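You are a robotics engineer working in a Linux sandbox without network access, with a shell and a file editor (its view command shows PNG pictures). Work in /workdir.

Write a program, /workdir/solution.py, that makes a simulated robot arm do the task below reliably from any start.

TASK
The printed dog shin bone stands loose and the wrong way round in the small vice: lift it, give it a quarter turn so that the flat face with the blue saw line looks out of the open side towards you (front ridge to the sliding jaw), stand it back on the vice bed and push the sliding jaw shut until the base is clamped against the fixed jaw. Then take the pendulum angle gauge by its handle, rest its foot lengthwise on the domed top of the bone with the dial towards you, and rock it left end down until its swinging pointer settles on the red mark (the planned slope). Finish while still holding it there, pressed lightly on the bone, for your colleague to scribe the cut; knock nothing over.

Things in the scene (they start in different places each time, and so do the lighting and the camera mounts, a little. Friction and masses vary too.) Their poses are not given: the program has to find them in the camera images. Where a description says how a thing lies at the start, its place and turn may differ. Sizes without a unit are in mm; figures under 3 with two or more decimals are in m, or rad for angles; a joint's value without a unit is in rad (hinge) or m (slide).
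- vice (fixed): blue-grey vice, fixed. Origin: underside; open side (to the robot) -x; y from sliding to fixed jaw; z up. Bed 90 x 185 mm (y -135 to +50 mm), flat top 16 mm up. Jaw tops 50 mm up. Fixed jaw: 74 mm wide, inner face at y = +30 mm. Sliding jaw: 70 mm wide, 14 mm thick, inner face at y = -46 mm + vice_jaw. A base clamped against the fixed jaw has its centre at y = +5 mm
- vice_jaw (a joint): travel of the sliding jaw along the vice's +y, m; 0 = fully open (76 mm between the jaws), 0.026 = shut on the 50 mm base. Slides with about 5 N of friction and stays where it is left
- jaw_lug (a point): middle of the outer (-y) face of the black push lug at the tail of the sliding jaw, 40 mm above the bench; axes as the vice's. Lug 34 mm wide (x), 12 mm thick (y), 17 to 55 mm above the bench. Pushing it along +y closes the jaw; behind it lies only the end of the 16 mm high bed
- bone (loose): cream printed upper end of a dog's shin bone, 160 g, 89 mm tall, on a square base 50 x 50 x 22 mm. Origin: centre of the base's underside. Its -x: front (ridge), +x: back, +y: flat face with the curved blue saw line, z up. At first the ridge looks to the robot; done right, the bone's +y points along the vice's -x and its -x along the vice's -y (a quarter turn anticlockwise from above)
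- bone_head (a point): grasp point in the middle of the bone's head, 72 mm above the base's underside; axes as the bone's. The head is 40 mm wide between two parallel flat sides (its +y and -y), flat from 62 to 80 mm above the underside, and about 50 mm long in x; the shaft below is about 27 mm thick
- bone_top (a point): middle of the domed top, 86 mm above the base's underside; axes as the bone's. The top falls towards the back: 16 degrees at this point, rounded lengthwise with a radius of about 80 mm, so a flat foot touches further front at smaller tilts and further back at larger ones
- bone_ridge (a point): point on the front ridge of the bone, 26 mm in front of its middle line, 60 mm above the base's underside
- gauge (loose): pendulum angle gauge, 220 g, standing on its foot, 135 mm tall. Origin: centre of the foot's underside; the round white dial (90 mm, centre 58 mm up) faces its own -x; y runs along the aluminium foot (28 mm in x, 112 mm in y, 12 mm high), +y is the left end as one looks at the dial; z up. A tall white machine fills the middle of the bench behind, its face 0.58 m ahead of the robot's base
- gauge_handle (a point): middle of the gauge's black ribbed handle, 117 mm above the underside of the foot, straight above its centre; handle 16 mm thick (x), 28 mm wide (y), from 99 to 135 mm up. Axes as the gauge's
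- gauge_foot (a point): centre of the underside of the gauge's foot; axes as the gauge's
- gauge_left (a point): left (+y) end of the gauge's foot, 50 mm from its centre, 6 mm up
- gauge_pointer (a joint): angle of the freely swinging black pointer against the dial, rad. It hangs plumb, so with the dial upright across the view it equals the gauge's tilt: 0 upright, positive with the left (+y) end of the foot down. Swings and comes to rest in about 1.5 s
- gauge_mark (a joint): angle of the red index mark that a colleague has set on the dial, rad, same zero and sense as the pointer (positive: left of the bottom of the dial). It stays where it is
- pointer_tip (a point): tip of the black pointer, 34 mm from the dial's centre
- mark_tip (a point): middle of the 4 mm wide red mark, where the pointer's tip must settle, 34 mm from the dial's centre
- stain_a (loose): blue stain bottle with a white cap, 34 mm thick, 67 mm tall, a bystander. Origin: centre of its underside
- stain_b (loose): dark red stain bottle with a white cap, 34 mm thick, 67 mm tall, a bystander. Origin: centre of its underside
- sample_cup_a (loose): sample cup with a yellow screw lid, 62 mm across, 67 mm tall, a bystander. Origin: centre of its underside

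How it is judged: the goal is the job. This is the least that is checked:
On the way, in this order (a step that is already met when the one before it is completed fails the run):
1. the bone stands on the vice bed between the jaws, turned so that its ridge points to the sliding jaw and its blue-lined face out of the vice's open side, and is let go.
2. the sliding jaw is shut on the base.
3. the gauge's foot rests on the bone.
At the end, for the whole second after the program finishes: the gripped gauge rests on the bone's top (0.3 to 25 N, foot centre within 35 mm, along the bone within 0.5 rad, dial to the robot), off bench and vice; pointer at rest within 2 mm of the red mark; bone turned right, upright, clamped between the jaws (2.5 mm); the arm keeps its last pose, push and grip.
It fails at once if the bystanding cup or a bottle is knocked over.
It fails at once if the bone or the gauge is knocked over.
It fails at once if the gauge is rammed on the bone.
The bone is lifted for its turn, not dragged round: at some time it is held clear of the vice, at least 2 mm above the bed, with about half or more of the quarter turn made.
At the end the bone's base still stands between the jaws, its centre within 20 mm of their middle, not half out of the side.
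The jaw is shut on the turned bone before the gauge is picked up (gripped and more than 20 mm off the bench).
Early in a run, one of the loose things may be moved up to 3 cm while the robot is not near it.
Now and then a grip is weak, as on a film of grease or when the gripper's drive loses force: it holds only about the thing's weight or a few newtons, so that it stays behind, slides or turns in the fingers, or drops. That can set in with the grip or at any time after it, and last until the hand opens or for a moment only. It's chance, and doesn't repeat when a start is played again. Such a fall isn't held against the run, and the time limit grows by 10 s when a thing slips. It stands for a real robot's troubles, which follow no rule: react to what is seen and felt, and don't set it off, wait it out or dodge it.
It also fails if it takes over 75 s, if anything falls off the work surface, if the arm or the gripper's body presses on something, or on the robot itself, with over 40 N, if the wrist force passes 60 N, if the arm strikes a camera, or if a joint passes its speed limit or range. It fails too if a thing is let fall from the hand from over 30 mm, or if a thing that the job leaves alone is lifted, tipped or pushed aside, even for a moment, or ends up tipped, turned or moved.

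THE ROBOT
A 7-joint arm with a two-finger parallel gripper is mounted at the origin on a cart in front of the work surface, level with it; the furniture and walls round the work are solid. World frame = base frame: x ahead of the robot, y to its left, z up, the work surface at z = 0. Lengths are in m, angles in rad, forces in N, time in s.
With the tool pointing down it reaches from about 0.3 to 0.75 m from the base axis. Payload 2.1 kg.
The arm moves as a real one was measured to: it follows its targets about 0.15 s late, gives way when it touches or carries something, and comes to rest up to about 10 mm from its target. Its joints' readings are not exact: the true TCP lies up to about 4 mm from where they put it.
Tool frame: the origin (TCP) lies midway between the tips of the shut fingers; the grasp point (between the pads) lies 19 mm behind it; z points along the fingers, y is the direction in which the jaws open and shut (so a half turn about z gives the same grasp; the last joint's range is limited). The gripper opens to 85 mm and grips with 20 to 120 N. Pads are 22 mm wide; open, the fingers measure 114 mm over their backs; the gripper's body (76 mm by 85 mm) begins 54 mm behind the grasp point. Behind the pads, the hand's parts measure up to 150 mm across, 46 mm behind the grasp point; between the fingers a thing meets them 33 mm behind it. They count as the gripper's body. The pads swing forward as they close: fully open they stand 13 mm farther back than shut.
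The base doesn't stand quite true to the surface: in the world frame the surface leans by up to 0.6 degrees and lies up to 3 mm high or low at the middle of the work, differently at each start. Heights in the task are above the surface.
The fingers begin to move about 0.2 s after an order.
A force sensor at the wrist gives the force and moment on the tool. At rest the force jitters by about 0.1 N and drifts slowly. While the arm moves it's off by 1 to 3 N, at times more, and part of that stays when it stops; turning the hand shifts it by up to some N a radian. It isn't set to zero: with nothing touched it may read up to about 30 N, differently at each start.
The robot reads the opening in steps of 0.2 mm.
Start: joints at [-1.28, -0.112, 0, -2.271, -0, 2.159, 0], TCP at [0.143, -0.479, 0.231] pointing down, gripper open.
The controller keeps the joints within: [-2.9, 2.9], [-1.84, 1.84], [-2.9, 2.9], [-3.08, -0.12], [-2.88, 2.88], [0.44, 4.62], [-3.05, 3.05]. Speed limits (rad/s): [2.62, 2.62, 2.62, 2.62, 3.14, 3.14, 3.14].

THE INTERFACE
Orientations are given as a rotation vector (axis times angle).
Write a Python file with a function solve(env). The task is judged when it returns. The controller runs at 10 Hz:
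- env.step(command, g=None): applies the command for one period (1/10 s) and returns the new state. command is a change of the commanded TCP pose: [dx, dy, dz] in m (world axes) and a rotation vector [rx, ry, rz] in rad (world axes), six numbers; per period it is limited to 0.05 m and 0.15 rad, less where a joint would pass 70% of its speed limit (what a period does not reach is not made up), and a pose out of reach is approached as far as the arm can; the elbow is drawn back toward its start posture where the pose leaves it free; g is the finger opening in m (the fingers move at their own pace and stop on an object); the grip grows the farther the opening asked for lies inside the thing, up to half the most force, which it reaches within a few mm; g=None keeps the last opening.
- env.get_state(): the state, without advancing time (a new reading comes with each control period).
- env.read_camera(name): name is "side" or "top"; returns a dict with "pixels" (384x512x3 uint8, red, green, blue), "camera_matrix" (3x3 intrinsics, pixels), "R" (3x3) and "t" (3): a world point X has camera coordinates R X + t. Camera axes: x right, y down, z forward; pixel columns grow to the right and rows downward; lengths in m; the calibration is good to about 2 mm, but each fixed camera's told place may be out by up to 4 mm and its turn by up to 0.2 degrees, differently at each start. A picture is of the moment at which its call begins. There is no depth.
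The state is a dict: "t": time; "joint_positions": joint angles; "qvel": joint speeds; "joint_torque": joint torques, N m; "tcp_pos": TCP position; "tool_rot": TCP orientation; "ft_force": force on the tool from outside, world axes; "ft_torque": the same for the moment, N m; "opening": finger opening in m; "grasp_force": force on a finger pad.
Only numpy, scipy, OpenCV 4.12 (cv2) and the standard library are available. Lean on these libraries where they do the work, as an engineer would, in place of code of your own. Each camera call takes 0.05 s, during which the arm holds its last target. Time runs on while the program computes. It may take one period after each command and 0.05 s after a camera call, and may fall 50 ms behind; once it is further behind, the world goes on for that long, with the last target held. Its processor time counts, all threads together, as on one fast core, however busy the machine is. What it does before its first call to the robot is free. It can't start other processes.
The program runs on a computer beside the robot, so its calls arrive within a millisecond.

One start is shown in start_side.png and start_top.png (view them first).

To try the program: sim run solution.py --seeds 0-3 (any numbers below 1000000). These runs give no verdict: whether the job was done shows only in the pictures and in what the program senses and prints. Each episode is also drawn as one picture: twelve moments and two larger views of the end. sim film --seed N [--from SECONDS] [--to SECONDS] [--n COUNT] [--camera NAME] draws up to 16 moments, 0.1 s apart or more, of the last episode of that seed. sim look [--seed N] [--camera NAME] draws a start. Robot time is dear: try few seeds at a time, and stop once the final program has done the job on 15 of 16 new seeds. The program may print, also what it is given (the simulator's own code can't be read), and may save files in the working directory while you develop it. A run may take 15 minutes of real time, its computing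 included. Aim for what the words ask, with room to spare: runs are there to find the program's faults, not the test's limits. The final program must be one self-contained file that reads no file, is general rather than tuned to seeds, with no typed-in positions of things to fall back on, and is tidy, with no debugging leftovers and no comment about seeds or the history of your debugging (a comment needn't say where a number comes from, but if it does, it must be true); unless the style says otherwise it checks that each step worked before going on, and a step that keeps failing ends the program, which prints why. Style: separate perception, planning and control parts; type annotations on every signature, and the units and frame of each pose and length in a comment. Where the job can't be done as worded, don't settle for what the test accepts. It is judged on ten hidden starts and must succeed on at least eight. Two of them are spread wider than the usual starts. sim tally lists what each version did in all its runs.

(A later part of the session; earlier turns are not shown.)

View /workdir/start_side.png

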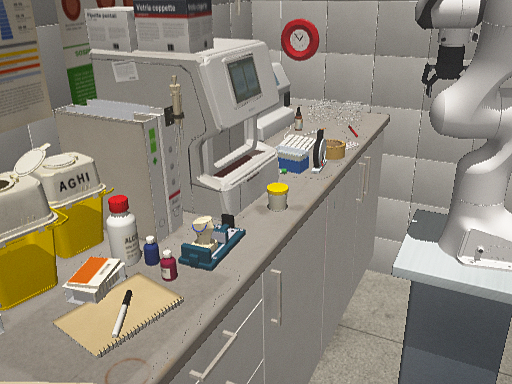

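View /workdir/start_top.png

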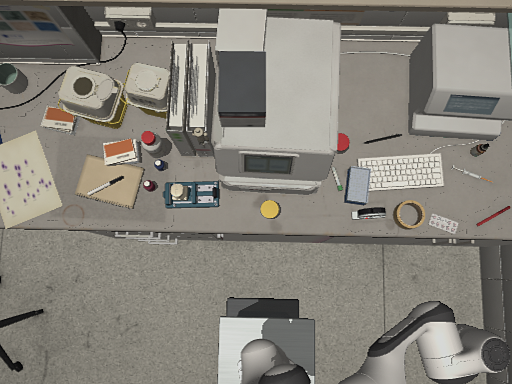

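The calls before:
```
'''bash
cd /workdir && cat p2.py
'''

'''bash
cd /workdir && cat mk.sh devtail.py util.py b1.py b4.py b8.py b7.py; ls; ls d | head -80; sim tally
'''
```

```text


# ======================================================================================================
# PLANNING: hand poses for each step, chosen for their room from the machine and from loose things.
# ======================================================================================================

POINT_DOWN = pose(rotvec=(np.pi, 0, 0))     # tool in a thing's frame: fingers down, jaws along its y
LOOKOUT = np.array([0.30, 0.28, 0.37])      # m, world: TCP place at which the arm hides nothing from the cameras
LANE_X = 0.49            # m, world: the hand travels along the bench no nearer to the machine than this
TRAVEL_Z = 0.19          # m, world: TCP height at which the empty hand clears everything loose
BONE_OPENING = 0.072     # m
GAUGE_OPENING = 0.070    # m
PAD_HALF_WIDTH = 0.011   # m, tool x


@dataclass(frozen=True)
class Obstacle:
    """An upright box with rounded upright edges."""
    frame: Pose          # its centre, in world
    half: Numbers        # m, half its size along its own axes
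    rounding: float = 0.0    # m
    weight: float = 1.0      # how bad it is to come near

    def distance(self, points: Array) -> float:
        """The least distance (m, negative inside) from points (m, world)."""
        over = np.abs((points - self.frame[:3, 3]) @ self.frame[:3, :3]) - self.half
        flat = over[:, :2] + self.rounding
        across = np.hypot(*flat.clip(0).T) + flat.max(1).clip(None, 0) - self.rounding
        return float(np.min(np.hypot(across.clip(0), over[:, 2].clip(0)) + np.maximum(across, over[:, 2]).clip(None, 0)))


# The fixed furniture (m, world): the machine's tray and set-back plinth, the two halves of its sloping screen,
# its body together with the binders beside it, and the pipette that hangs there.
MACHINE = [Obstacle(pose((0.78, 0, 0.085)), (0.2, 0.168, 0.03), 0.035),
           Obstacle(pose((0.795, 0, 0.03)), (0.2, 0.165, 0.03), 0.035),
           Obstacle(pose((0.78, 0, 0.29)), (0.2, 0.172, 0.025), 0.02),
           Obstacle(pose((0.795, 0, 0.38)), (0.2, 0.172, 0.07), 0.02),
           Obstacle(pose((0.89, 0.07, 0.22)), (0.2, 0.24, 0.22)),
           Obstacle(pose((0.675, 0.205, 0.3)), (0.02, 0.02, 0.11), 0.02)]


def obstacles(cup: Array | None, gauge: Pose | None) -> list[Obstacle]:
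    """The machine, plus the cup (m, world) and the standing gauge (in world) where they are known."""
    found = list(MACHINE)
    if cup is not None:
        found.append(Obstacle(pose(cup + 0.034 * UP), (0.031, 0.031, 0.034), 0.031, weight=3))
    if gauge is not None:
        found.append(Obstacle(gauge @ pose((0, 0, 0.045)), (0.016, 0.056, 0.045), weight=3))
        found.append(Obstacle(gauge @ pose((0, 0, 0.11)), (0.014, 0.032, 0.025), weight=3))
    return found


def hand_points(opening: float) -> Array:
    """Points (m, tool frame) on the outside of fingers, knuckles, gripper body and wrist."""
    gap = opening / 2 / MM
    # Distance behind the TCP, half size along x, half size along y; all in mm.
    fingers = np.array([(0, 11, gap + 8), (8, 11, gap + 15), (40, 11, gap + 15), (46, 18, gap + 20),
                        (55, 18, min(gap + 38, 75)), (75, 18, 56 + 0.45 * gap), (105, 18, 64 + 0.2 * gap)])
    points = [(sx * np.interp(back, fingers[:, 0], fingers[:, 1]), sy * np.interp(back, fingers[:, 0], fingers[:, 2]), -back)
              for back in range(0, 106, 8) for sx in (-1, 1) for sy in (-1, -0.5, 0, 0.5, 1)]
    points += [(rx * np.cos(a), ry * np.sin(a), -back) for a in circle(16)
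               for rx, ry, backs in ((38, 43, range(73, 175, 20)), (45, 45, range(175, 380, 20))) for back in backs]
    points += [apply(upright(0, 0, 0, np.pi / 4), (out, across, -back))       # the block on the wrist's side
               for out, across, back in product((45, 66, 87), (-29, -10, 10, 29), (185, 215))]
    return np.array(points) * MM


def roomiest(options: Iterable[tuple[float, Option]], hands: Callable[[Option], Iterable[Pose]],
             opening: float, things: Sequence[Obstacle]) -> Option:
    """Of (awkwardness, option) pairs, the option with the least awkwardness plus crowding (both m).

    Crowding is the weighted depth by which the hand, at any of the option's poses (in world),
    comes within 10 mm of the things.
    """
    shape = hand_points(opening)
    best, least = None, np.inf
    for awkwardness, option in sorted(options, key=lambda pair: pair[0]):
        if awkwardness >= least:
            break
        points = np.vstack([apply(hand, shape) for hand in hands(option)])
        cost = awkwardness + sum(thing.weight * max(0.0, 0.010 - thing.distance(points)) for thing in things)
        if cost < least:
            best, least = option, cost
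    return best


def grip_pose(point: Numbers, reach: float, lean: float) -> Pose:
    """Tool in a thing's frame: jaws along y, TCP reach (m) past the point (m), wrist leaning towards -x."""
    return pose(point, (0, -lean, 0)) @ POINT_DOWN @ pose((0, 0, reach))


def backed_off(hand: Pose, distance: float) -> Pose:
    """The hand (in world) drawn back along its fingers by a distance (m)."""
    return hand @ pose((0, 0, -distance))


def in_lane(hand: Pose, height: float = TRAVEL_Z) -> Pose:
    """The hand (in world) raised to at least a height (m, world) and drawn back into the travel lane."""
    return shifted(hand, (min(0.0, LANE_X - hand[0, 3]), 0, max(0.0, height - hand[2, 3])))


@dataclass(frozen=True)
class Turn:
    """Tool poses (in world) for turning the bone."""
    hover: Pose
    grasp: Pose
    swing: list[Pose]    # from just lifted to fully turned
    placed: Pose
    hold: Pose           # tool in bone frame


def plan_turn(setup: Setup) -> Turn:
    """Lift the base just over the jaws, turn it above the middle of their gap and set it down there.

    Beside the machine the wrist has to keep away from it: the hand leans in its grip, the bone
    sways towards the robot as it turns, and is set down edge first and nearer the open side.
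    """
    middle = (FIXED_FACE + SLIDING_FACE + setup.jaw) / 2       # m, vice y
    lift = (JAW_TOP - BED_TOP + 0.009) * UP                    # m, world

    def layout(choice: Numbers) -> Turn:
        lean, sway, roll, nearer = choice
        hold = grip_pose((0, 0, 0.072), 0.017, lean)

        def holding(yaw: float, tipped: float) -> Pose:
            base = pose((-nearer, middle, BED_TOP + 0.028 * tipped), (0, -tipped, 0)) @ upright(0, 0, 0, yaw)
            return setup.vice @ base @ hold

        grasp, placed = setup.vice @ setup.bone @ hold, holding(QUARTER, roll)
        between = [holding(yaw, sway) for yaw in np.linspace(yaw_of(setup.bone), QUARTER, 6)[1:-1]]
        swing = [shifted(hand, lift) for hand in (grasp, *between, placed)]
        return Turn(backed_off(grasp, 0.08), grasp, swing, placed, hold)

    def hands(choice: Numbers) -> list[Pose]:
        turn = layout(choice)
        return [turn.hover, turn.grasp, *turn.swing, turn.placed]

    choices = product((0, 0.08, 0.16, 0.24), (0, 0.08, 0.16), (0, 0.05, 0.1, 0.15), (0, 0.005))
    options = [(np.dot(choice, (0.02, 0.02, 0.1, 0.6)), choice) for choice in choices if choice[1] >= choice[2]]
    return layout(roomiest(options, hands, BONE_OPENING, MACHINE))


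def plan_push(setup: Setup, things: Sequence[Obstacle]) -> Pose:
    """The shut hand (in world) just behind the lug, leaning towards the robot, its narrow side to the lug."""
    def behind(lean: float, aside: float, gap: float) -> Pose:
        tip = (aside, LUG_FACE + setup.jaw - gap - PAD_HALF_WIDTH, 0.034)      # m, vice frame
        return setup.vice @ pose(tip, (0, -lean, 0)) @ upright(0, 0, 0, QUARTER) @ POINT_DOWN

    def hands(start: Pose) -> list[Pose]:
        end = shifted(start, (JAW_SHUT - setup.jaw + 0.006) * setup.vice[:3, 1])
        return [backed_off(hand, distance) for hand in (start, end) for distance in (0, 0.03, 0.06, 0.1)]

    options = [(0.005 * lean + 0.4 * abs(aside) - 0.5 * gap, behind(lean, aside, gap))
               for lean, aside, gap in product((0.15, 0.35, 0.55), (0, -0.008, 0.008), (0.011, 0.008, 0.005))]
    return roomiest(options, hands, 0.0, things)


def gauge_on_bone(bone: Pose, tilt: float, final_tilt: float) -> Pose:
    """The gauge (in world) on the dome of the bone (in world), left end down by tilt.

    Rolling on to final_tilt without slipping brings the middle of the foot onto the dome.
    """
    touching = bone @ pose(dome_point(tilt)) @ upright(0, 0, 0, -QUARTER) @ pose(rotvec=(-tilt, 0, 0))
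    return touching @ pose((0, DOME_RADIUS * (final_tilt - tilt), 0))


def carried(gauge: Pose) -> Pose:
    """The gauge (in world) in the travel lane, with its foot above bone, vice and cup."""
    return in_lane(gauge, BED_TOP + DOME_TOP + 0.025)


def plan_gauge_hold(gauge: Pose, bone: Pose) -> Pose:
    """Tool in the gauge frame: across the handle's width, so that the pads themselves fix the tilt."""
    stations = [gauge, shifted(gauge, 0.08 * UP), carried(gauge), shifted(gauge_on_bone(bone, 0.05, 0.15), 0.02 * UP)]
    options = [(0.03 * lean, grip_pose((0, 0, 0.121), 0.014, lean)) for lean in np.arange(6) * 0.08]
    return roomiest(options, lambda hold: [station @ hold for station in stations], GAUGE_OPENING, MACHINE)


def reading_pose(bone: Pose, eye: Array) -> Pose:
    """The gauge (in world) beside the top of the bone (in world), its dial facing a camera at eye (m, world)."""
    place = carried(bone)[:3, 3]
    return upright(*place, np.arctan2(place[1] - eye[1], place[0] - eye[0]))


def parking_spot(gauge: Pose, origin: Pose, setup: Setup, cup: Array | None) -> Pose:
    """The nearest free place on the bench for the carried gauge, which was picked up at origin (all in world)."""
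    things = obstacles(cup, None) + [Obstacle(setup.vice @ pose((0, -0.04, 0.03)), (0.045, 0.095, 0.03))]
    foot = np.array(list(product((-0.016, 0.016), np.linspace(-0.056, 0.056, 7), [0.03])))     # m, gauge frame
    spots = [upright(LANE_X, y, 0, 0) for y in np.arange(origin[1, 3], setup.vice[1, 3], 0.01)]
    free = [spot for spot in spots if min(thing.distance(apply(spot, foot)) for thing in things) > 0.025]
    return min([origin] + free, key=lambda spot: np.linalg.norm(spot[:2, 3] - gauge[:2, 3]))


def hand_eye_error(picked: Pose, meant: Pose, seen: Pose) -> Array:
    """Where things are for the arm minus where the cameras put them (m, world).

    It follows from how far the bone, picked up at one pose and turned, is seen from where it was meant to be
    put (all in world): the pads centre it sideways, but the error along its x is carried round with it.
    """
    carried_round = np.outer(meant[:2, 0], picked[:2, 0])
    return np.r_[np.linalg.solve(carried_round - np.eye(2), seen[:2, 3] - meant[:2, 3]), 0]


# ======================================================================================================
# CONTROL
# ======================================================================================================

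PERIOD = 0.1             # s
FAST, STEADY, SLOW = 0.35, 0.10, 0.015     # m/s
TURN_SPEED = 1.2         # rad/s
TOUCH, BUMP = 6.0, 20.0  # N, more than the wrist reads in slow and in fast free motion
FIRM_GRIP = 45.0         # N on a pad; a sound grip reads about 60
# The arm's links in modified Denavit-Hartenberg form: a (m), d (m), twist (quarter turns).
LINKS = ((0, 0.333, 0), (0, 0, -1), (0, 0.316, 1), (0.0825, 0, 1), (-0.0825, 0.384, -1), (0, 0, 1), (0.088, 0, 1))
JOINT_PACE = 0.5 * np.array([2.62] * 4 + [3.14] * 3)     # rad/s, half the limits


class NoHold(Exception):
    """The fingers do not have the thing, or no longer have it."""


class WeakGrip(Exception):
    """The thing is still between the fingers, but the force on the pads has dropped."""


def trajectory(keys: Sequence[Pose], speed: float) -> tuple[Callable[[float], Pose], float]:
    """Pose (in world) against time (s) through key poses, with soft starts, corners and stops; and its duration."""
    places = np.array([key[:3, 3] for key in keys])
    turns = Rotation.from_matrix([key[:3, :3] for key in keys])
    spans = np.maximum(np.linalg.norm(np.diff(places, axis=0), axis=1) / speed,
                       (turns[1:] * turns[:-1].inv()).magnitude() / TURN_SPEED)
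    knots = np.r_[0, np.cumsum(spans + 1e-3)]
    turning = Slerp(knots, turns)
    blend = 0.3          # s, over which the motion is averaged

    def at(clock: float) -> Pose:
        recent = (clock - np.linspace(0, blend, 7)).clip(0, knots[-1])
        place = [np.interp(recent, knots, column).mean() for column in places.T]
        return pose(place, turning(min(recent.mean(), knots[-1])).as_rotvec())

    return at, knots[-1] + blend


class Arm:
    """Makes the TCP follow poses. An integrator takes out the offset that joint friction leaves."""

    def __init__(self, env: Any) -> None:
        self.env = env
        self.state = env.get_state()
        self.command = self.tcp              # in world: what the robot has been told
        self.targets = [self.tcp] * 3        # in world: the latest wanted poses, newest last
        self.trim = np.zeros(6)              # m and rad, world axes: command minus target
        self.forces = [np.array(self.state["ft_force"])]     # N, world axes, one per period
        self.held_width: float | None = None     # m, finger opening while a thing is being held
        self.wary = False                    # whether a drop in the pads' force is to raise WeakGrip

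    @property
    def tcp(self) -> Pose:
        """The measured tool pose (in world)."""
        return pose(self.state["tcp_pos"], self.state["tool_rot"])

    @property
    def target(self) -> Pose:
        """The latest wanted tool pose (in world)."""
        return self.targets[-1]

    def force(self, periods: int = 1) -> Array:
        """The wrist force (N, world axes, not zeroed), averaged over the last periods."""
        return np.mean(self.forces[-periods:], axis=0)

    def step(self, target: Pose, opening: float | None = None, trimmed: Array | float = 1.0) -> None:
        """Aim at a pose (in world) for one period. trimmed (6x6 or 0) picks the errors that are integrated."""
        command = pose(target[:3, 3] + self.trim[:3], self.trim[3:])
        command[:3, :3] = command[:3, :3] @ target[:3, :3]
        self.state = self.env.step(difference(command, self.command), opening)
        self.command, self.targets = command, self.targets[1:] + [target]
        self.forces.append(np.array(self.state["ft_force"]))
        # The arm runs one to two periods behind its targets.
        error = 0.6 * difference(self.targets[0], self.tcp) + 0.4 * difference(self.targets[1], self.tcp)
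        # In fast travel the error is mostly lag, and integrating it would overshoot: there the trim fades.
        haste = np.linalg.norm(difference(self.targets[2], self.targets[0])[:3]) / (2 * PERIOD) / 0.15
        calm = 1 / (1 + haste ** 4)
        limit = np.repeat([0.03, 0.1], 3)
        self.trim = (self.trim + 0.3 * np.dot(trimmed, calm * error - (1 - calm) * self.trim)).clip(-limit, limit)
< truncated lines 285-356 >
...      break
        return False

    def relax(self) -> None:
        """Take the pose reached as the target, leaving the command as it is."""
        self.targets = [self.tcp] * 3
        self.trim = difference(self.command, self.tcp)

    def unload(self) -> None:
        """Stop pushing: bring the command back to where the TCP is."""
        self.relax()
        for share in (0.7, 0.5, 0.0, 0.0):
            self.trim *= share
            self.wait(PERIOD)

    def grip(self, width: float) -> bool:
        """Close on a thing of the given width (m); True if it is felt between the pads."""
        for opening in np.arange(self.state["opening"], width - 0.004, -0.009)[1:]:
            self.wait(PERIOD, opening)
        self.wait(0.5, 0.0)
        self.relax()
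        if abs(self.state["opening"] - width) > 0.005:
            return False
        self.held_width, self.wary = self.state["opening"], True
        return True

    def release(self, opening: float) -> None:
        """Open the fingers (m)."""
        self.held_width, self.wary = None, False
        self.wait(0.5, opening)
        self.relax()

    def press(self, path: Sequence[Pose], zero: Array, load: float) -> None:
        """Follow poses (in world) in contact, bearing down with load (N) and giving way to sideways force."""
        give = np.zeros(3)       # m, world
        turning_only = np.diag([0.0, 0, 0, 1, 1, 1])
        for target in path:
            excess = self.force(2) - zero - load * UP
            excess -= excess.clip(-0.6, 0.6)
            give += (0.00025 * excess).clip(-0.0012, 0.0012)
            self.step(shifted(target, give), trimmed=turning_only)


# ======================================================================================================
# JOB
# ======================================================================================================

TRIES = 4
LOAD = 5.5               # N, with which the gauge is pressed on the bone


class Job:
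    """The steps of the task. Each is checked by sight or touch, and tried again if it did not work."""

    def __init__(self, env: Any) -> None:
        self.env = env
        self.arm = Arm(env)
        self.camera_shifts = {"side": np.zeros(3), "top": np.zeros(3)}      # m, world
        side = self.view("side")
        self.side_eye = side.eye             # m, world
        self.setup, self.camera_shifts = find_vice(side, self.view("top"))
        self.cup: Array | None = None        # m, world
        self.gauge: Pose | None = None       # in world, while it stands on the bench

    def say(self, text: str) -> None:
        """Print a line of progress."""
        print(f"[{self.arm.state['t']:4.1f} s] {text}")

    def view(self, name: str) -> View:
        """A fresh picture from a camera."""
        shot = self.env.read_camera(name)
        world = np.vstack([np.c_[shot["R"], shot["t"]], (0, 0, 0, 1)])
        view = View(np.asarray(shot["pixels"]), np.asarray(shot["camera_matrix"]), world, name == "top")
        return view.moved(self.camera_shifts[name])

    def survey(self, expected: Setup, any_turn: bool = False) -> None:
        """Draw the hand back out of the cameras' way and locate jaw, bone, gauge and cup afresh."""
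        away = shifted(self.arm.target, (-0.07, 0, 0.05))
        self.arm.move([away, upright(*LOOKOUT, yaw_of(away)) @ POINT_DOWN])
        side, top = self.view("side"), self.view("top")
        self.setup = find_bone([side, top], expected, any_turn)
        self.gauge, self.cup = find_gauge(side, top), find_cup(top)
        x, y = self.setup.bone[:2, 3] / MM
        self.say(f"jaw {self.setup.jaw / MM:.1f} mm; bone at ({x:.1f}, {y:.1f}) mm in the vice, "
                 f"turned {yaw_of(self.setup.bone):.2f} rad (misfit {self.setup.misfit:.1f})")

    def recalibrate(self, error: Array) -> None:
        """Shift all that the cameras report by a vector (m, world)."""
        self.say(f"hand-eye correction {(error[:2] / MM).round(1)} mm")
        self.camera_shifts = {name: shift + error for name, shift in self.camera_shifts.items()}
        self.setup = replace(self.setup, vice=shifted(self.setup.vice, error))
        self.cup = None if self.cup is None else self.cup + error
        self.gauge = None if self.gauge is None else shifted(self.gauge, error)

    def put_down(self, hand: Pose) -> None:
        """Lower the held thing, which may have slid in the fingers, by touch towards a tool pose (in world)."""
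        arm = self.arm
        height = min(arm.tcp[2, 3] - hand[2, 3], 0.025)      # m
        if np.linalg.norm(arm.tcp[:2, 3] - hand[:2, 3]) > 0.015:
            arm.move([shifted(hand, (arm.tcp[2, 3] - hand[2, 3]) * UP), shifted(hand, height * UP)], 0.25)
        else:
            arm.move([shifted(hand, height * UP)], 0.2)
        arm.feel(-UP, height + 0.002, 0.04, 4.0)
        arm.relax()

    def bone_is_turned(self) -> bool:
        """Whether the bone was last seen turned and well between the jaws."""
        return abs(yaw_of(self.setup.bone) - QUARTER) < 0.3 and abs(self.setup.bone[0, 3]) < 0.015

    def turn_bone(self) -> None:
        """Give the bone its quarter turn."""
        for _ in range(TRIES):
            meant = None
            try:
                meant = self.lift_and_turn()
            except NoHold as slip:
                self.say(f"no hold on the bone: {slip}")
            picked = self.setup.vice @ self.setup.bone
            self.arm.release(BONE_OPENING)
            self.arm.move([backed_off(self.arm.target, 0.055)], STEADY)
            self.survey(replace(self.setup, bone=upright(0, -0.005, BED_TOP, QUARTER / 2 if meant is None else QUARTER)),
                        any_turn=True)
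            if self.bone_is_turned():
                if meant is not None and yaw_of(meant) - yaw_of(picked) > 1.2:
                    error = hand_eye_error(picked, meant, self.setup.vice @ self.setup.bone)
                    self.recalibrate((0.65 * error).clip(-0.007, 0.007))
                return
        raise Failure("the bone could not be turned")

    def lift_and_turn(self) -> Pose:
        """Grip the bone, lift it, turn it and lower it onto the bed. Returns where it should be (in world)."""
        arm = self.arm
        turn = plan_turn(self.setup)
        arm.move([in_lane(turn.hover), turn.hover], opening=BONE_OPENING)
        arm.settle(0.004)
        now = find_bone([self.view("side")], self.setup)
        if np.linalg.norm(now.bone[:3, 3] - self.setup.bone[:3, 3]) > 0.005:
            self.say(f"the bone has been moved {((now.bone - self.setup.bone)[:2, 3] / MM).round(1)}")
            self.setup = replace(now, jaw=self.setup.jaw)
            turn = plan_turn(self.setup)
        arm.move([backed_off(turn.grasp, 0.045)], STEADY)
        if not (arm.reach(turn.grasp) and arm.grip(HEAD_WIDTH)):
            raise NoHold("its head is not between the pads")
        try:
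            arm.move([shifted(turn.grasp, 0.01 * UP)], 0.04)
            arm.move(turn.swing[:1], 0.08)
        except WeakGrip as weak:
            self.put_down(turn.grasp)
            raise NoHold(f"{weak}, so it was put back") from weak
        arm.wary = False     # from here on, finishing the turn is the quickest way to put the bone down square
        arm.move(turn.swing[1:], STEADY)
        arm.settle(0.002)
        self.lower_bone(turn)
        return arm.tcp @ np.linalg.inv(turn.hold)

    def lower_bone(self, turn: Turn) -> None:
        """Lower the held bone by touch; if it lands on a jaw, try to either side."""
        arm = self.arm
        depth = turn.swing[-1][2, 3] - turn.placed[2, 3]     # m
        for aside in (0, -0.007, 0.007):                     # m, vice y
            if aside:
                arm.unload()
                arm.move([shifted(turn.swing[-1], aside * self.setup.vice[:3, 1])], STEADY)
                arm.settle(0.002)
            arm.feel(-UP, depth + 0.005, 0.025, 3.5)
            height = arm.tcp[2, 3] - turn.placed[2, 3]
            self.say(f"bone lowered to {height / MM:.1f} mm from the planned height")
            arm.relax()
            if height < JAW_TOP - BED_TOP - 0.007:
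                return
        raise Failure("the base does not go down between the jaws")

    def close_jaw(self) -> None:
        """Push the sliding jaw shut on the base."""
        for _ in range(TRIES):
            stopped = self.push_lug()
            self.survey(Setup(self.setup.vice, JAW_SHUT, upright(self.setup.bone[0, 3], CLAMPED_Y, BED_TOP, QUARTER)))
            if not self.bone_is_turned():
                raise Failure("the bone is no longer standing right")
            if stopped and self.setup.jaw > JAW_SHUT - 0.005 and self.setup.bone[1, 3] > CLAMPED_Y - 0.004:
                return
        raise Failure("the jaw does not shut on the base")

    def push_lug(self) -> bool:
        """Dip the shut fingers behind the lug and push; True if the jaw came to a firm stop."""
        arm = self.arm
        forward = self.setup.vice[:3, 1]
        start = plan_push(self.setup, obstacles(self.cup, self.gauge))
        above = backed_off(start, 0.1)
        arm.move([in_lane(above), above], opening=0.0)
        for _ in range(TRIES):
            arm.move([backed_off(start, 0.045)], STEADY)
            arm.settle(0.002)
            if arm.reach(start):
                break
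            self.say("the fingers came down on the lug")
            start = shifted(start, -0.005 * forward)
        else:
            raise Failure("the fingers do not get behind the lug")
        stopped = arm.feel(forward, JAW_SHUT - self.setup.jaw + 0.03, 0.03, 15.0, arm.force(2))
        self.say(f"stop {stopped} at {((np.linalg.inv(self.setup.vice) @ arm.tcp)[:3, 3] / MM - (0, -109, 0)).round(1)}")
        arm.unload()
        arm.move([shifted(arm.target, -0.005 * forward)], 0.05)
        arm.move([backed_off(arm.target, 0.1)], 0.15)
        return stopped

    def set_gauge(self) -> None:
        """Fetch the gauge and hold it on the bone at the marked slope."""
        bone = self.setup.vice @ upright(self.setup.bone[0, 3], CLAMPED_Y, BED_TOP, QUARTER)
        for _ in range(TRIES):
            if self.gauge is None:
                raise Failure("no standing gauge is to be seen")
            try:
                self.rock_gauge(bone, self.fetch_gauge(self.gauge, bone))
                return
            except NoHold as slip:
                self.say(f"no hold on the gauge: {slip}")
            self.arm.release(GAUGE_OPENING)
            self.arm.move([backed_off(self.arm.target, 0.055)], STEADY)
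            self.survey(self.setup)
        raise Failure("the gauge could not be held")

    def fetch_gauge(self, gauge: Pose, bone: Pose) -> Pose:
        """Grip the standing gauge and bring it to the bone (both in world). Returns tool in gauge frame."""
        arm = self.arm
        hold = plan_gauge_hold(gauge, bone)
        hover = backed_off(gauge @ hold, 0.055)
        arm.move([in_lane(hover, TRAVEL_Z + 0.02), hover], opening=GAUGE_OPENING)
        arm.settle(0.003)
        if not (arm.reach(gauge @ hold) and arm.grip(HANDLE_WIDTH)):
            raise NoHold("its handle is not between the pads")
        try:
            arm.move([shifted(gauge, 0.01 * UP) @ hold], 0.04)
            arm.move([shifted(gauge, 0.08 * UP) @ hold], 0.14)
            arm.move([carried(gauge) @ hold, reading_pose(bone, self.side_eye) @ hold], 0.28)
            arm.wait(0.3)
        except WeakGrip as weak:
            self.put_down(parking_spot(arm.tcp @ np.linalg.inv(hold), gauge, self.setup, self.cup) @ hold)
            raise NoHold(f"{weak}, so it was put down") from weak
        arm.wary = False     # from here on, the bone is the nearest thing to rest the gauge on
        return hold

    def read(self, hold: Pose) -> Reading:
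        """Read the dial of the gauge, held as given (tool in gauge frame)."""
        reading = read_dial(self.view("side"), self.arm.tcp @ np.linalg.inv(hold))
        if reading is None:
            raise Failure("the dial of the held gauge cannot be read")
        self.say(f"mark {reading.mark:.3f} pointer {reading.pointer:.3f} shift {((reading.gauge - self.arm.tcp @ np.linalg.inv(hold))[:3, 3] / MM).round(1)} tilt {self.tilt(hold):.3f} total {self.tilt(hold) + reading.mark:.3f}")
        return reading

    def tilt(self, hold: Pose) -> float:
        """The held gauge's tilt (left end down) going by the arm's joints."""
        gauge = self.arm.tcp @ np.linalg.inv(hold)
        return float(np.arctan2(-gauge[2, 1], gauge[2, 2]))

    def rock_gauge(self, bone: Pose, hold: Pose) -> None:
        """Rest the gauge on the bone (in world) a little short of the slope, and rock it until it reads the mark."""
        arm = self.arm
        slopes = []
        for _ in range(2):
            arm.wait(PERIOD)
            reading = self.read(hold)
            slopes.append(self.tilt(hold) + reading.mark)
        slope = float(np.mean(slopes))
        sag = min(0.0, reading.gauge[2, 3] - (arm.tcp @ np.linalg.inv(hold))[2, 3])
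        tilt = max(slope - 0.1, 0.04)
        touching = gauge_on_bone(bone, tilt, slope) @ hold
        arm.move([shifted(touching, (0.022 - sag) * UP)], STEADY)
        arm.wait(0.1)
        offset = (self.read(hold).gauge - arm.tcp @ np.linalg.inv(hold))[:3, 3]
        touching = shifted(touching, -offset * (0.8, 0, 1))
        arm.move([shifted(touching, 0.011 * UP)], 0.04)
        arm.settle()
        zero = arm.force(3)
        if not arm.feel(-UP, 0.03, SLOW, 2.5, zero):
            raise Failure("the gauge's foot does not meet the bone")
        self.say(f"touch at {(arm.tcp[2, 3] - touching[2, 3]) / MM:.1f}")
        for _ in range(TRIES):
            offset = arm.target[:3, 3] - (gauge_on_bone(bone, tilt, slope) @ hold)[:3, 3]
            path = [shifted(gauge_on_bone(bone, t, slope) @ hold, offset)
                    for t in np.r_[np.linspace(tilt, slope, 3 + int(abs(slope - tilt) / 0.01)), [slope] * 12]]
            arm.press(path, zero, LOAD)
            arm.wait(1.0)
            load = (arm.force(5) - zero)
            reading = self.read(hold)
            self.say(f"load {load.round(1)}")
            miss = float(np.median([0, reading.mark, reading.mark - reading.pointer]))
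            tilt = slope
            if abs(miss) > 0.04:
                slope = self.tilt(hold) + 0.7 * miss
            elif abs(self.tilt(hold) - slope) < 0.015 and abs(load[2] - LOAD) < 2.0:
                return
        raise Failure("the pointer does not settle on the mark")


def solve(env: Any) -> None:
    """Do the whole job, or print why it had to stop."""
    cv2.setNumThreads(1)
    try:
        job = Job(env)
        job.turn_bone()
        job.close_jaw()
        job.set_gauge()
        job.say("done: the gauge is held on the bone with its pointer on the mark")
    except Failure as failure:
        print(f"stopped: {failure}")
```

```text
cat p1.py p2.py > solution.py; cat solution.py devtail.py > dev.py


import pickle as _pk, traceback as _tb
_solve = solve
FAULT=[]
class _Rec:
    def __init__(s, env): s.env=env; s.log=[]; s.g=None; s.n=0; s.was=False; s.pics=[]; s.st=env.get_state()
    def get_state(s): return s.env.get_state()
    def step(s,c,g=None):
        if g is not None: s.g=g
        held=s.st['grasp_force']>50 and s.st['opening']>.02
        if held and s.g==0 and not s.was: s.n+=1; s.t0=s.st['t']; s.w=s.st['opening']; s.was=True
        if s.g: s.was=False
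        for n,dt,dur,extra in FAULT:
            if s.was and s.n==n and dt<=s.st['t']-s.t0: g=s.w+extra if s.st['t']-s.t0<dt+dur else s.g
        s.st=s.env.step(c,g); s.log.append((np.array(c),g,s.st)); return s.st
    def read_camera(s,n):
        c=s.env.read_camera(n); s.pics.append((n,s.st,c)); return c
_rock=Job.rock_gauge
def _rock2(self,bone,hold):
    _rock(self,bone,hold)
    if TRUTH and self.arm.state['t']<62:
        a=self.arm;t=self.tilt(hold);g=a.tcp@np.linalg.inv(hold);a.relax()
        a.move([shifted(a.target,(-.02,0,.04))],.1)
        a.move([shifted(a.target,(-.1,.03,.05)),upright(.2,.6,.25,-1.2)@pose(rotvec=(-t,0,0))@hold]);a.settle();a.wait(2.0);print('close-up:');self.read(hold)
TRUTH=True
Job.rock_gauge=_rock2
def solve(env):
    r=_Rec(env)
    try: _solve(r)
    except Exception: _tb.print_exc(); print(_tb.format_exc())
    finally:
        h=int(abs([p for p in r.pics if p[0]=='top'][0][2]['t'][0])*1e7); print('id',h)
        G=np.array([(l[2]['t'],l[2]['opening'],l[2]['grasp_force']) for l in r.log])
        w=G[(G[:,1]>.02)&(G[:,1]<.045)&(G[:,2]<45)&(np.abs(np.r_[1,np.diff(G[:,1])])<.002)];print('weak',w[:6].round(3).tolist(),len(w))
        _pk.dump((r.log,r.pics),open(f'/workdir/d/r{h}.pkl','wb'))
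import numpy as np, cv2, pickle
ids=[699605,636405,769007,678080,676138,673105,378553,454439,661616,693022,552815,564665,383333,769912,773355,714206,629245,736981,785861,697398,496565,366290,545560,231216,749673,325199,586799,270977,555522,613677,525215,497993,574967,766298,664319,523948,731642,562275,674389,761037]
def load(i): return pickle.load(open(f'/workdir/d/g{ids[i]}.pkl','rb'))
def proj(c,X):
    X=np.asarray(X,float); p=(X@np.array(c['R']).T+c['t'])@np.array(c['camera_matrix']).T
    return p[...,:2]/p[...,2:]
def back(c,uv,z):
    R=np.array(c['R']);o=-R.T@c['t'];d=R.T@np.linalg.solve(c['camera_matrix'],[uv[0],uv[1],1]);return o+d*(z-o[2])/d[2]
def crop(im,x,y,w,h,s,interp=cv2.INTER_NEAREST):
    im=cv2.copyMakeBorder(im,200,200,200,200,cv2.BORDER_CONSTANT);x=int(x)+200;y=int(y)+200
    return cv2.resize(im[y:y+h,x:x+w,::-1],None,fx=s,fy=s,interpolation=interp)
def grid(l,n):
    l=list(l)
    while len(l)%n:l.append(np.zeros_like(l[0]))
    return np.vstack([np.hstack(l[i:i+n]) for i in range(0,len(l),n)])
def tri(d,ut,us):
    A=[];b=[]
    for c,uv in((d['top'],ut),(d['side'],us)):
        R=np.array(c['R']);o=-R.T@c['t'];v=R.T@np.linalg.solve(c['camera_matrix'],[uv[0],uv[1],1]);v/=np.linalg.norm(v)
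        M=np.eye(3)-np.outer(v,v);A.append(M);b.append(M@o)
    x,r,*_=np.linalg.lstsq(np.vstack(A),np.hstack(b),rcond=None);return x.round(4),np.sqrt(r).round(4)
def plot(t,series,fn,W=1900,H=190):
    rows=[]
    for name,Y in series:
        Y=np.array(Y,float).reshape(len(t),-1);im=np.full((H,W,3),255,np.uint8);lo,hi=Y.min(),Y.max()+1e-9
        fx=lambda x:(np.array(x)-t[0])/(t[-1]-t[0])*(W-60)+55;fy=lambda y:H-8-(np.array(y)-lo)/(hi-lo)*(H-20)
        for x in range(int(t[0])+1,int(t[-1])+1):
            cv2.line(im,(int(fx(x)),0),(int(fx(x)),H),(230,)*3)
            if x%2==0:cv2.putText(im,str(x),(int(fx(x)),H-1),0,.35,(0,0,0))
        for y in np.linspace(lo,hi,5):cv2.putText(im,'%.3g'%y,(0,int(fy(y))),0,.4,(0,0,0))
        cv2.line(im,(50,int(fy(0))),(W,int(fy(0))),(150,)*3)
        for k in range(Y.shape[1]):cv2.polylines(im,[np.c_[fx(t),fy(Y[:,k])].astype(np.int32)],False,[(0,0,255),(0,160,0),(255,0,0),(0,0,0)][k%4],1,cv2.LINE_AA)
        cv2.putText(im,name,(70,12),0,.5,(0,0,0));rows.append(im)
    cv2.imwrite(fn,np.vstack(rows))
from solution import *
import time
from util import load,pickle,grid
def view_of(c):
    f=np.eye(4);f[:3,:3]=c['R'];f[:3,3]=c['t'];return View(np.asarray(c['pixels']),np.asarray(c['camera_matrix'],float),f,bool(c['R'][2][2]<-.9))
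def pair(v,sc):
    p=Patch(v,sc);p.learn(sc,5);return p.raw,p.draw(sc)
def show(dbg,fn,n=4,s=5):
    H=max(a.shape[0] for a,b in dbg);W=max(a.shape[1] for a,b in dbg);L=[]
    for a,b in dbg:
        im=np.zeros((H,2*W,3),np.uint8);im[:a.shape[0],:a.shape[1]]=a.clip(0,255);im[:a.shape[0],W:W+a.shape[1]]=b.clip(0,255)
        L.append(cv2.resize(im[...,::-1],None,fx=s,fy=s,interpolation=cv2.INTER_NEAREST))
    cv2.imwrite(fn,grid(L,n))
np.set_printoptions(suppress=True,linewidth=200)
if __name__=='__main__':
  dbg=[];A=[]
  for i in range(40):
    d=load(i);top,side=view_of(d['top']),view_of(d['side']);t=[time.time()]
    s,sh=find_vice(side,top);t.append(time.time());top=top.moved(sh['top']);side=side.moved(sh['side'])
    b=find_bone([side,top],s,True);t.append(time.time());b2=find_bone([side],b);t.append(time.time())
    g=find_gauge(side,top);t.append(time.time());c=find_cup(top);t.append(time.time())
    D=(sh['top']-sh['side'])[:2];u=s.vice[:2,3]-side.eye[:2];u/=np.linalg.norm(u);A.append((D@u,D@[-u[1],u[0]]))
    f=lambda b:(np.r_[b.jaw,b.bone[:2,3],yaw_of(b.bone)/10,b.misfit/1e3]*1e3).round(1)
    print(i,((spot_vice(top)-np.r_[s.vice[:2,3],yaw_of(s.vice)])*1e3).round(),f(b),f(b2),None if g is None else np.r_[g[:2,3],yaw_of(g)].round(3),None if c is None else c[:2].round(3),np.diff(t).round(2) if i<2 else '')
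    if g is not None:dbg+=[pair(top,gauge_scene(g,top.eye,0,.3)[::2]),pair(side,gauge_scene(g,side.eye,0,.3))]
  print(np.mean(A,0),np.std(A,0));show(dbg,'z.png',8,2)
from util import ids,crop
def run(i):
    log,pics=pickle.load(open(f'd/r{ids[i] if i<40 else i}.pkl','rb'))
    V=[(n,s,view_of(c)) for n,s,c in pics];s,sh=find_vice(V[0][2],V[1][2])
    return log,[(n,st,v.moved(sh[n])) for n,st,v in V],s,sh
from b1 import *
log,V,s,sh=run(9);print(sh);D=[]
for k,(n,st,v) in enumerate(V):
    if n=='top':
        side=V[k-1][2];g=find_gauge(side,v);print(st['t'],g[:2,3],yaw_of(g));D+=[pair(v,gauge_scene(g,v.eye,0,.3)[::2]),pair(side,gauge_scene(g,side.eye,0,.3))]
show(D,'z.png',2,7)
from b1 import *
import solution as S,inspect,re
from multiprocessing import Pool
src=inspect.getsource(S.spot_gauge).replace("return np.r_[places[place, 0, :2], yaws[turn]] if scores.max() > 1.3 else None","return np.r_[places[place, 0, :2], yaws[turn]],scores.max(),top.sample(red_top, places[place] + apply(upright(0,0,0,yaws[turn]), tab))[0],side.sample(dark_side, places[place] + handle).mean()").replace("spot_gauge","sg");exec(src,S.__dict__)
def cream(v,setup):
    bone=[(BONE,setup.vice@setup.bone)];p=Patch(v,bone,margin=12);lab=p.labels(setup.scene(v.eye))
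    c=1+SHADES*list(PAINTS).index('cream');m=cv2.resize(((lab>=c)&(lab<c+SHADES))*1.,p.shape[::-1],interpolation=cv2.INTER_AREA)
    r,g,b=v.balanced()[:,p.low[1]:p.low[1]+p.shape[0],p.low[0]:p.low[0]+p.shape[1]]
    y=((np.minimum(r,g)-b)/(g+20)>.04)&p.visible
    inner=cv2.erode((m>.9).astype(np.uint8),disc_kernel(1))>0;outer=cv2.dilate((m>.1).astype(np.uint8),disc_kernel(1))==0
    return y[inner&p.visible].mean(),(y&outer).sum()/m.sum()
def items():
    for i in range(40):yield ('s',i,0)
    for i in(2,3,6,9,21,23,32,38,18,10,14,17):
        for k in(1,2,3):yield('r',i,k)
def w(it):
    if it[0]=='s':
        d=load(it[1]);top,side=view_of(d['top']),view_of(d['side']);s,sh=find_vice(side,top);top=top.moved(sh['top']);side=side.moved(sh['side'])
    else:
        log,V,s,sh=run(it[1]);ks=[k for k,(n,st,v) in enumerate(V) if n=='top']
        if it[2]>=len(ks):return
        side,top=V[ks[it[2]]-1][2],V[ks[it[2]]][2];s=replace(s,bone=upright(0,-.005,.016,QUARTER))
    b=find_bone([side,top],s,True);g=S.sg(side,top);G=find_gauge(side,top)
    return it,np.round([yaw_of(b.bone),*cream(side,b),*cream(top,b)],2),np.round(g[0],3),np.round(g[1:],2),np.r_[G[:2,3],yaw_of(G)].round(3)
with Pool(4) as p:
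    for r in p.map(w,list(items())):
        if r:print(*r)
from b1 import *
import sys
L=[]
for i in map(int,sys.argv[1:]):
    log,V,s,sh=run(i);ks=[k for k,(n,st,v) in enumerate(V) if n=='top'][1:4]
    for k in ks:
        for v in(V[k-1][2],V[k][2]):
            q=v.project(apply(s.vice,(0,-.03,.05)));L.append(crop(v.pixels,q[0]-40,q[1]-35,80,70,4,cv2.INTER_CUBIC))
cv2.imwrite('z.png',grid(L,6))
a1.py
a2.py
a3.py
a4.py
a5.py
a6.py
a7.py
b1.py
b2.py
b3.py
b4.py
b5.py
b6.py
b7.py
b8.py
c1.py
c2.py
cal.py
caltail.py
ch.py
d
dev.py
devtail.py
dial.py
ex1.py
ex2.py
f1.py
f2.py
fitlib.py
fr.py
fr2.py
g.log
grab.py
mk.sh
models.py
p1.py
p2.py
pics
pl.py
solution.py
start_side.png
start_top.png
util.py
w.py
z.png
z2.png
cal235.pkl
cal274.pkl
dial.pkl
ex1.pkl
g231216.pkl
g270977.pkl
g325199.pkl
g366290.pkl
g378553.pkl
g383333.pkl
g454439.pkl
g496565.pkl
g497993.pkl
g523948.pkl
g525215.pkl
g545560.pkl
g552815.pkl
g555522.pkl
g562275.pkl
g564665.pkl
g574967.pkl
g586799.pkl
g613677.pkl
g629245.pkl
g636405.pkl
g661616.pkl
g664319.pkl
g673105.pkl
g674389.pkl
g676138.pkl
g678080.pkl
g693022.pkl
g697398.pkl
g699605.pkl
g714206.pkl
g731642.pkl
g736981.pkl
g749673.pkl
g761037.pkl
g766298.pkl
g769007.pkl
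g769912.pkl
g773355.pkl
g785861.pkl
r231216.pkl
r366290.pkl
r378553.pkl
r552815.pkl
r574967.pkl
r674389.pkl
r678080.pkl
r693022.pkl
r736981.pkl
r769007.pkl
r773355.pkl
r785861.pkl
shape.json
st.pkl
vf.pkl
version 1, grab.py: 40 runs, on seeds 0-39; peak wrist force 0 N, highest fall 0 mm
version 2, ex1.py: 1 runs, on seeds 3; peak wrist force 8 N, highest fall 0 mm
version 3, ex2.py: 1 runs, on seeds 13; peak wrist force 18 N, highest fall 0 mm
version 4, dev.py: 1 runs, on seeds 3; peak wrist force 18 N, highest fall 0 mm
version 5, dev.py: 4 runs, on seeds 2,9,32,38; peak wrist force 33 N, highest fall 0 mm
version 6, cal.py: 2 runs, on seeds 12,20; peak wrist force 8 N, highest fall 0 mm
version 7, dev.py: 4 runs, on seeds 6,9,21,23; peak wrist force 19 N, highest fall 1 mm
version 8, f1.py: 2 runs, on seeds 14,17; peak wrist force 18 N, highest fall 6 mm
version 9, f2.py: 2 runs, on seeds 10,18; peak wrist force 18 N, highest fall 806 mm
The program as it stands hasn't run.
```

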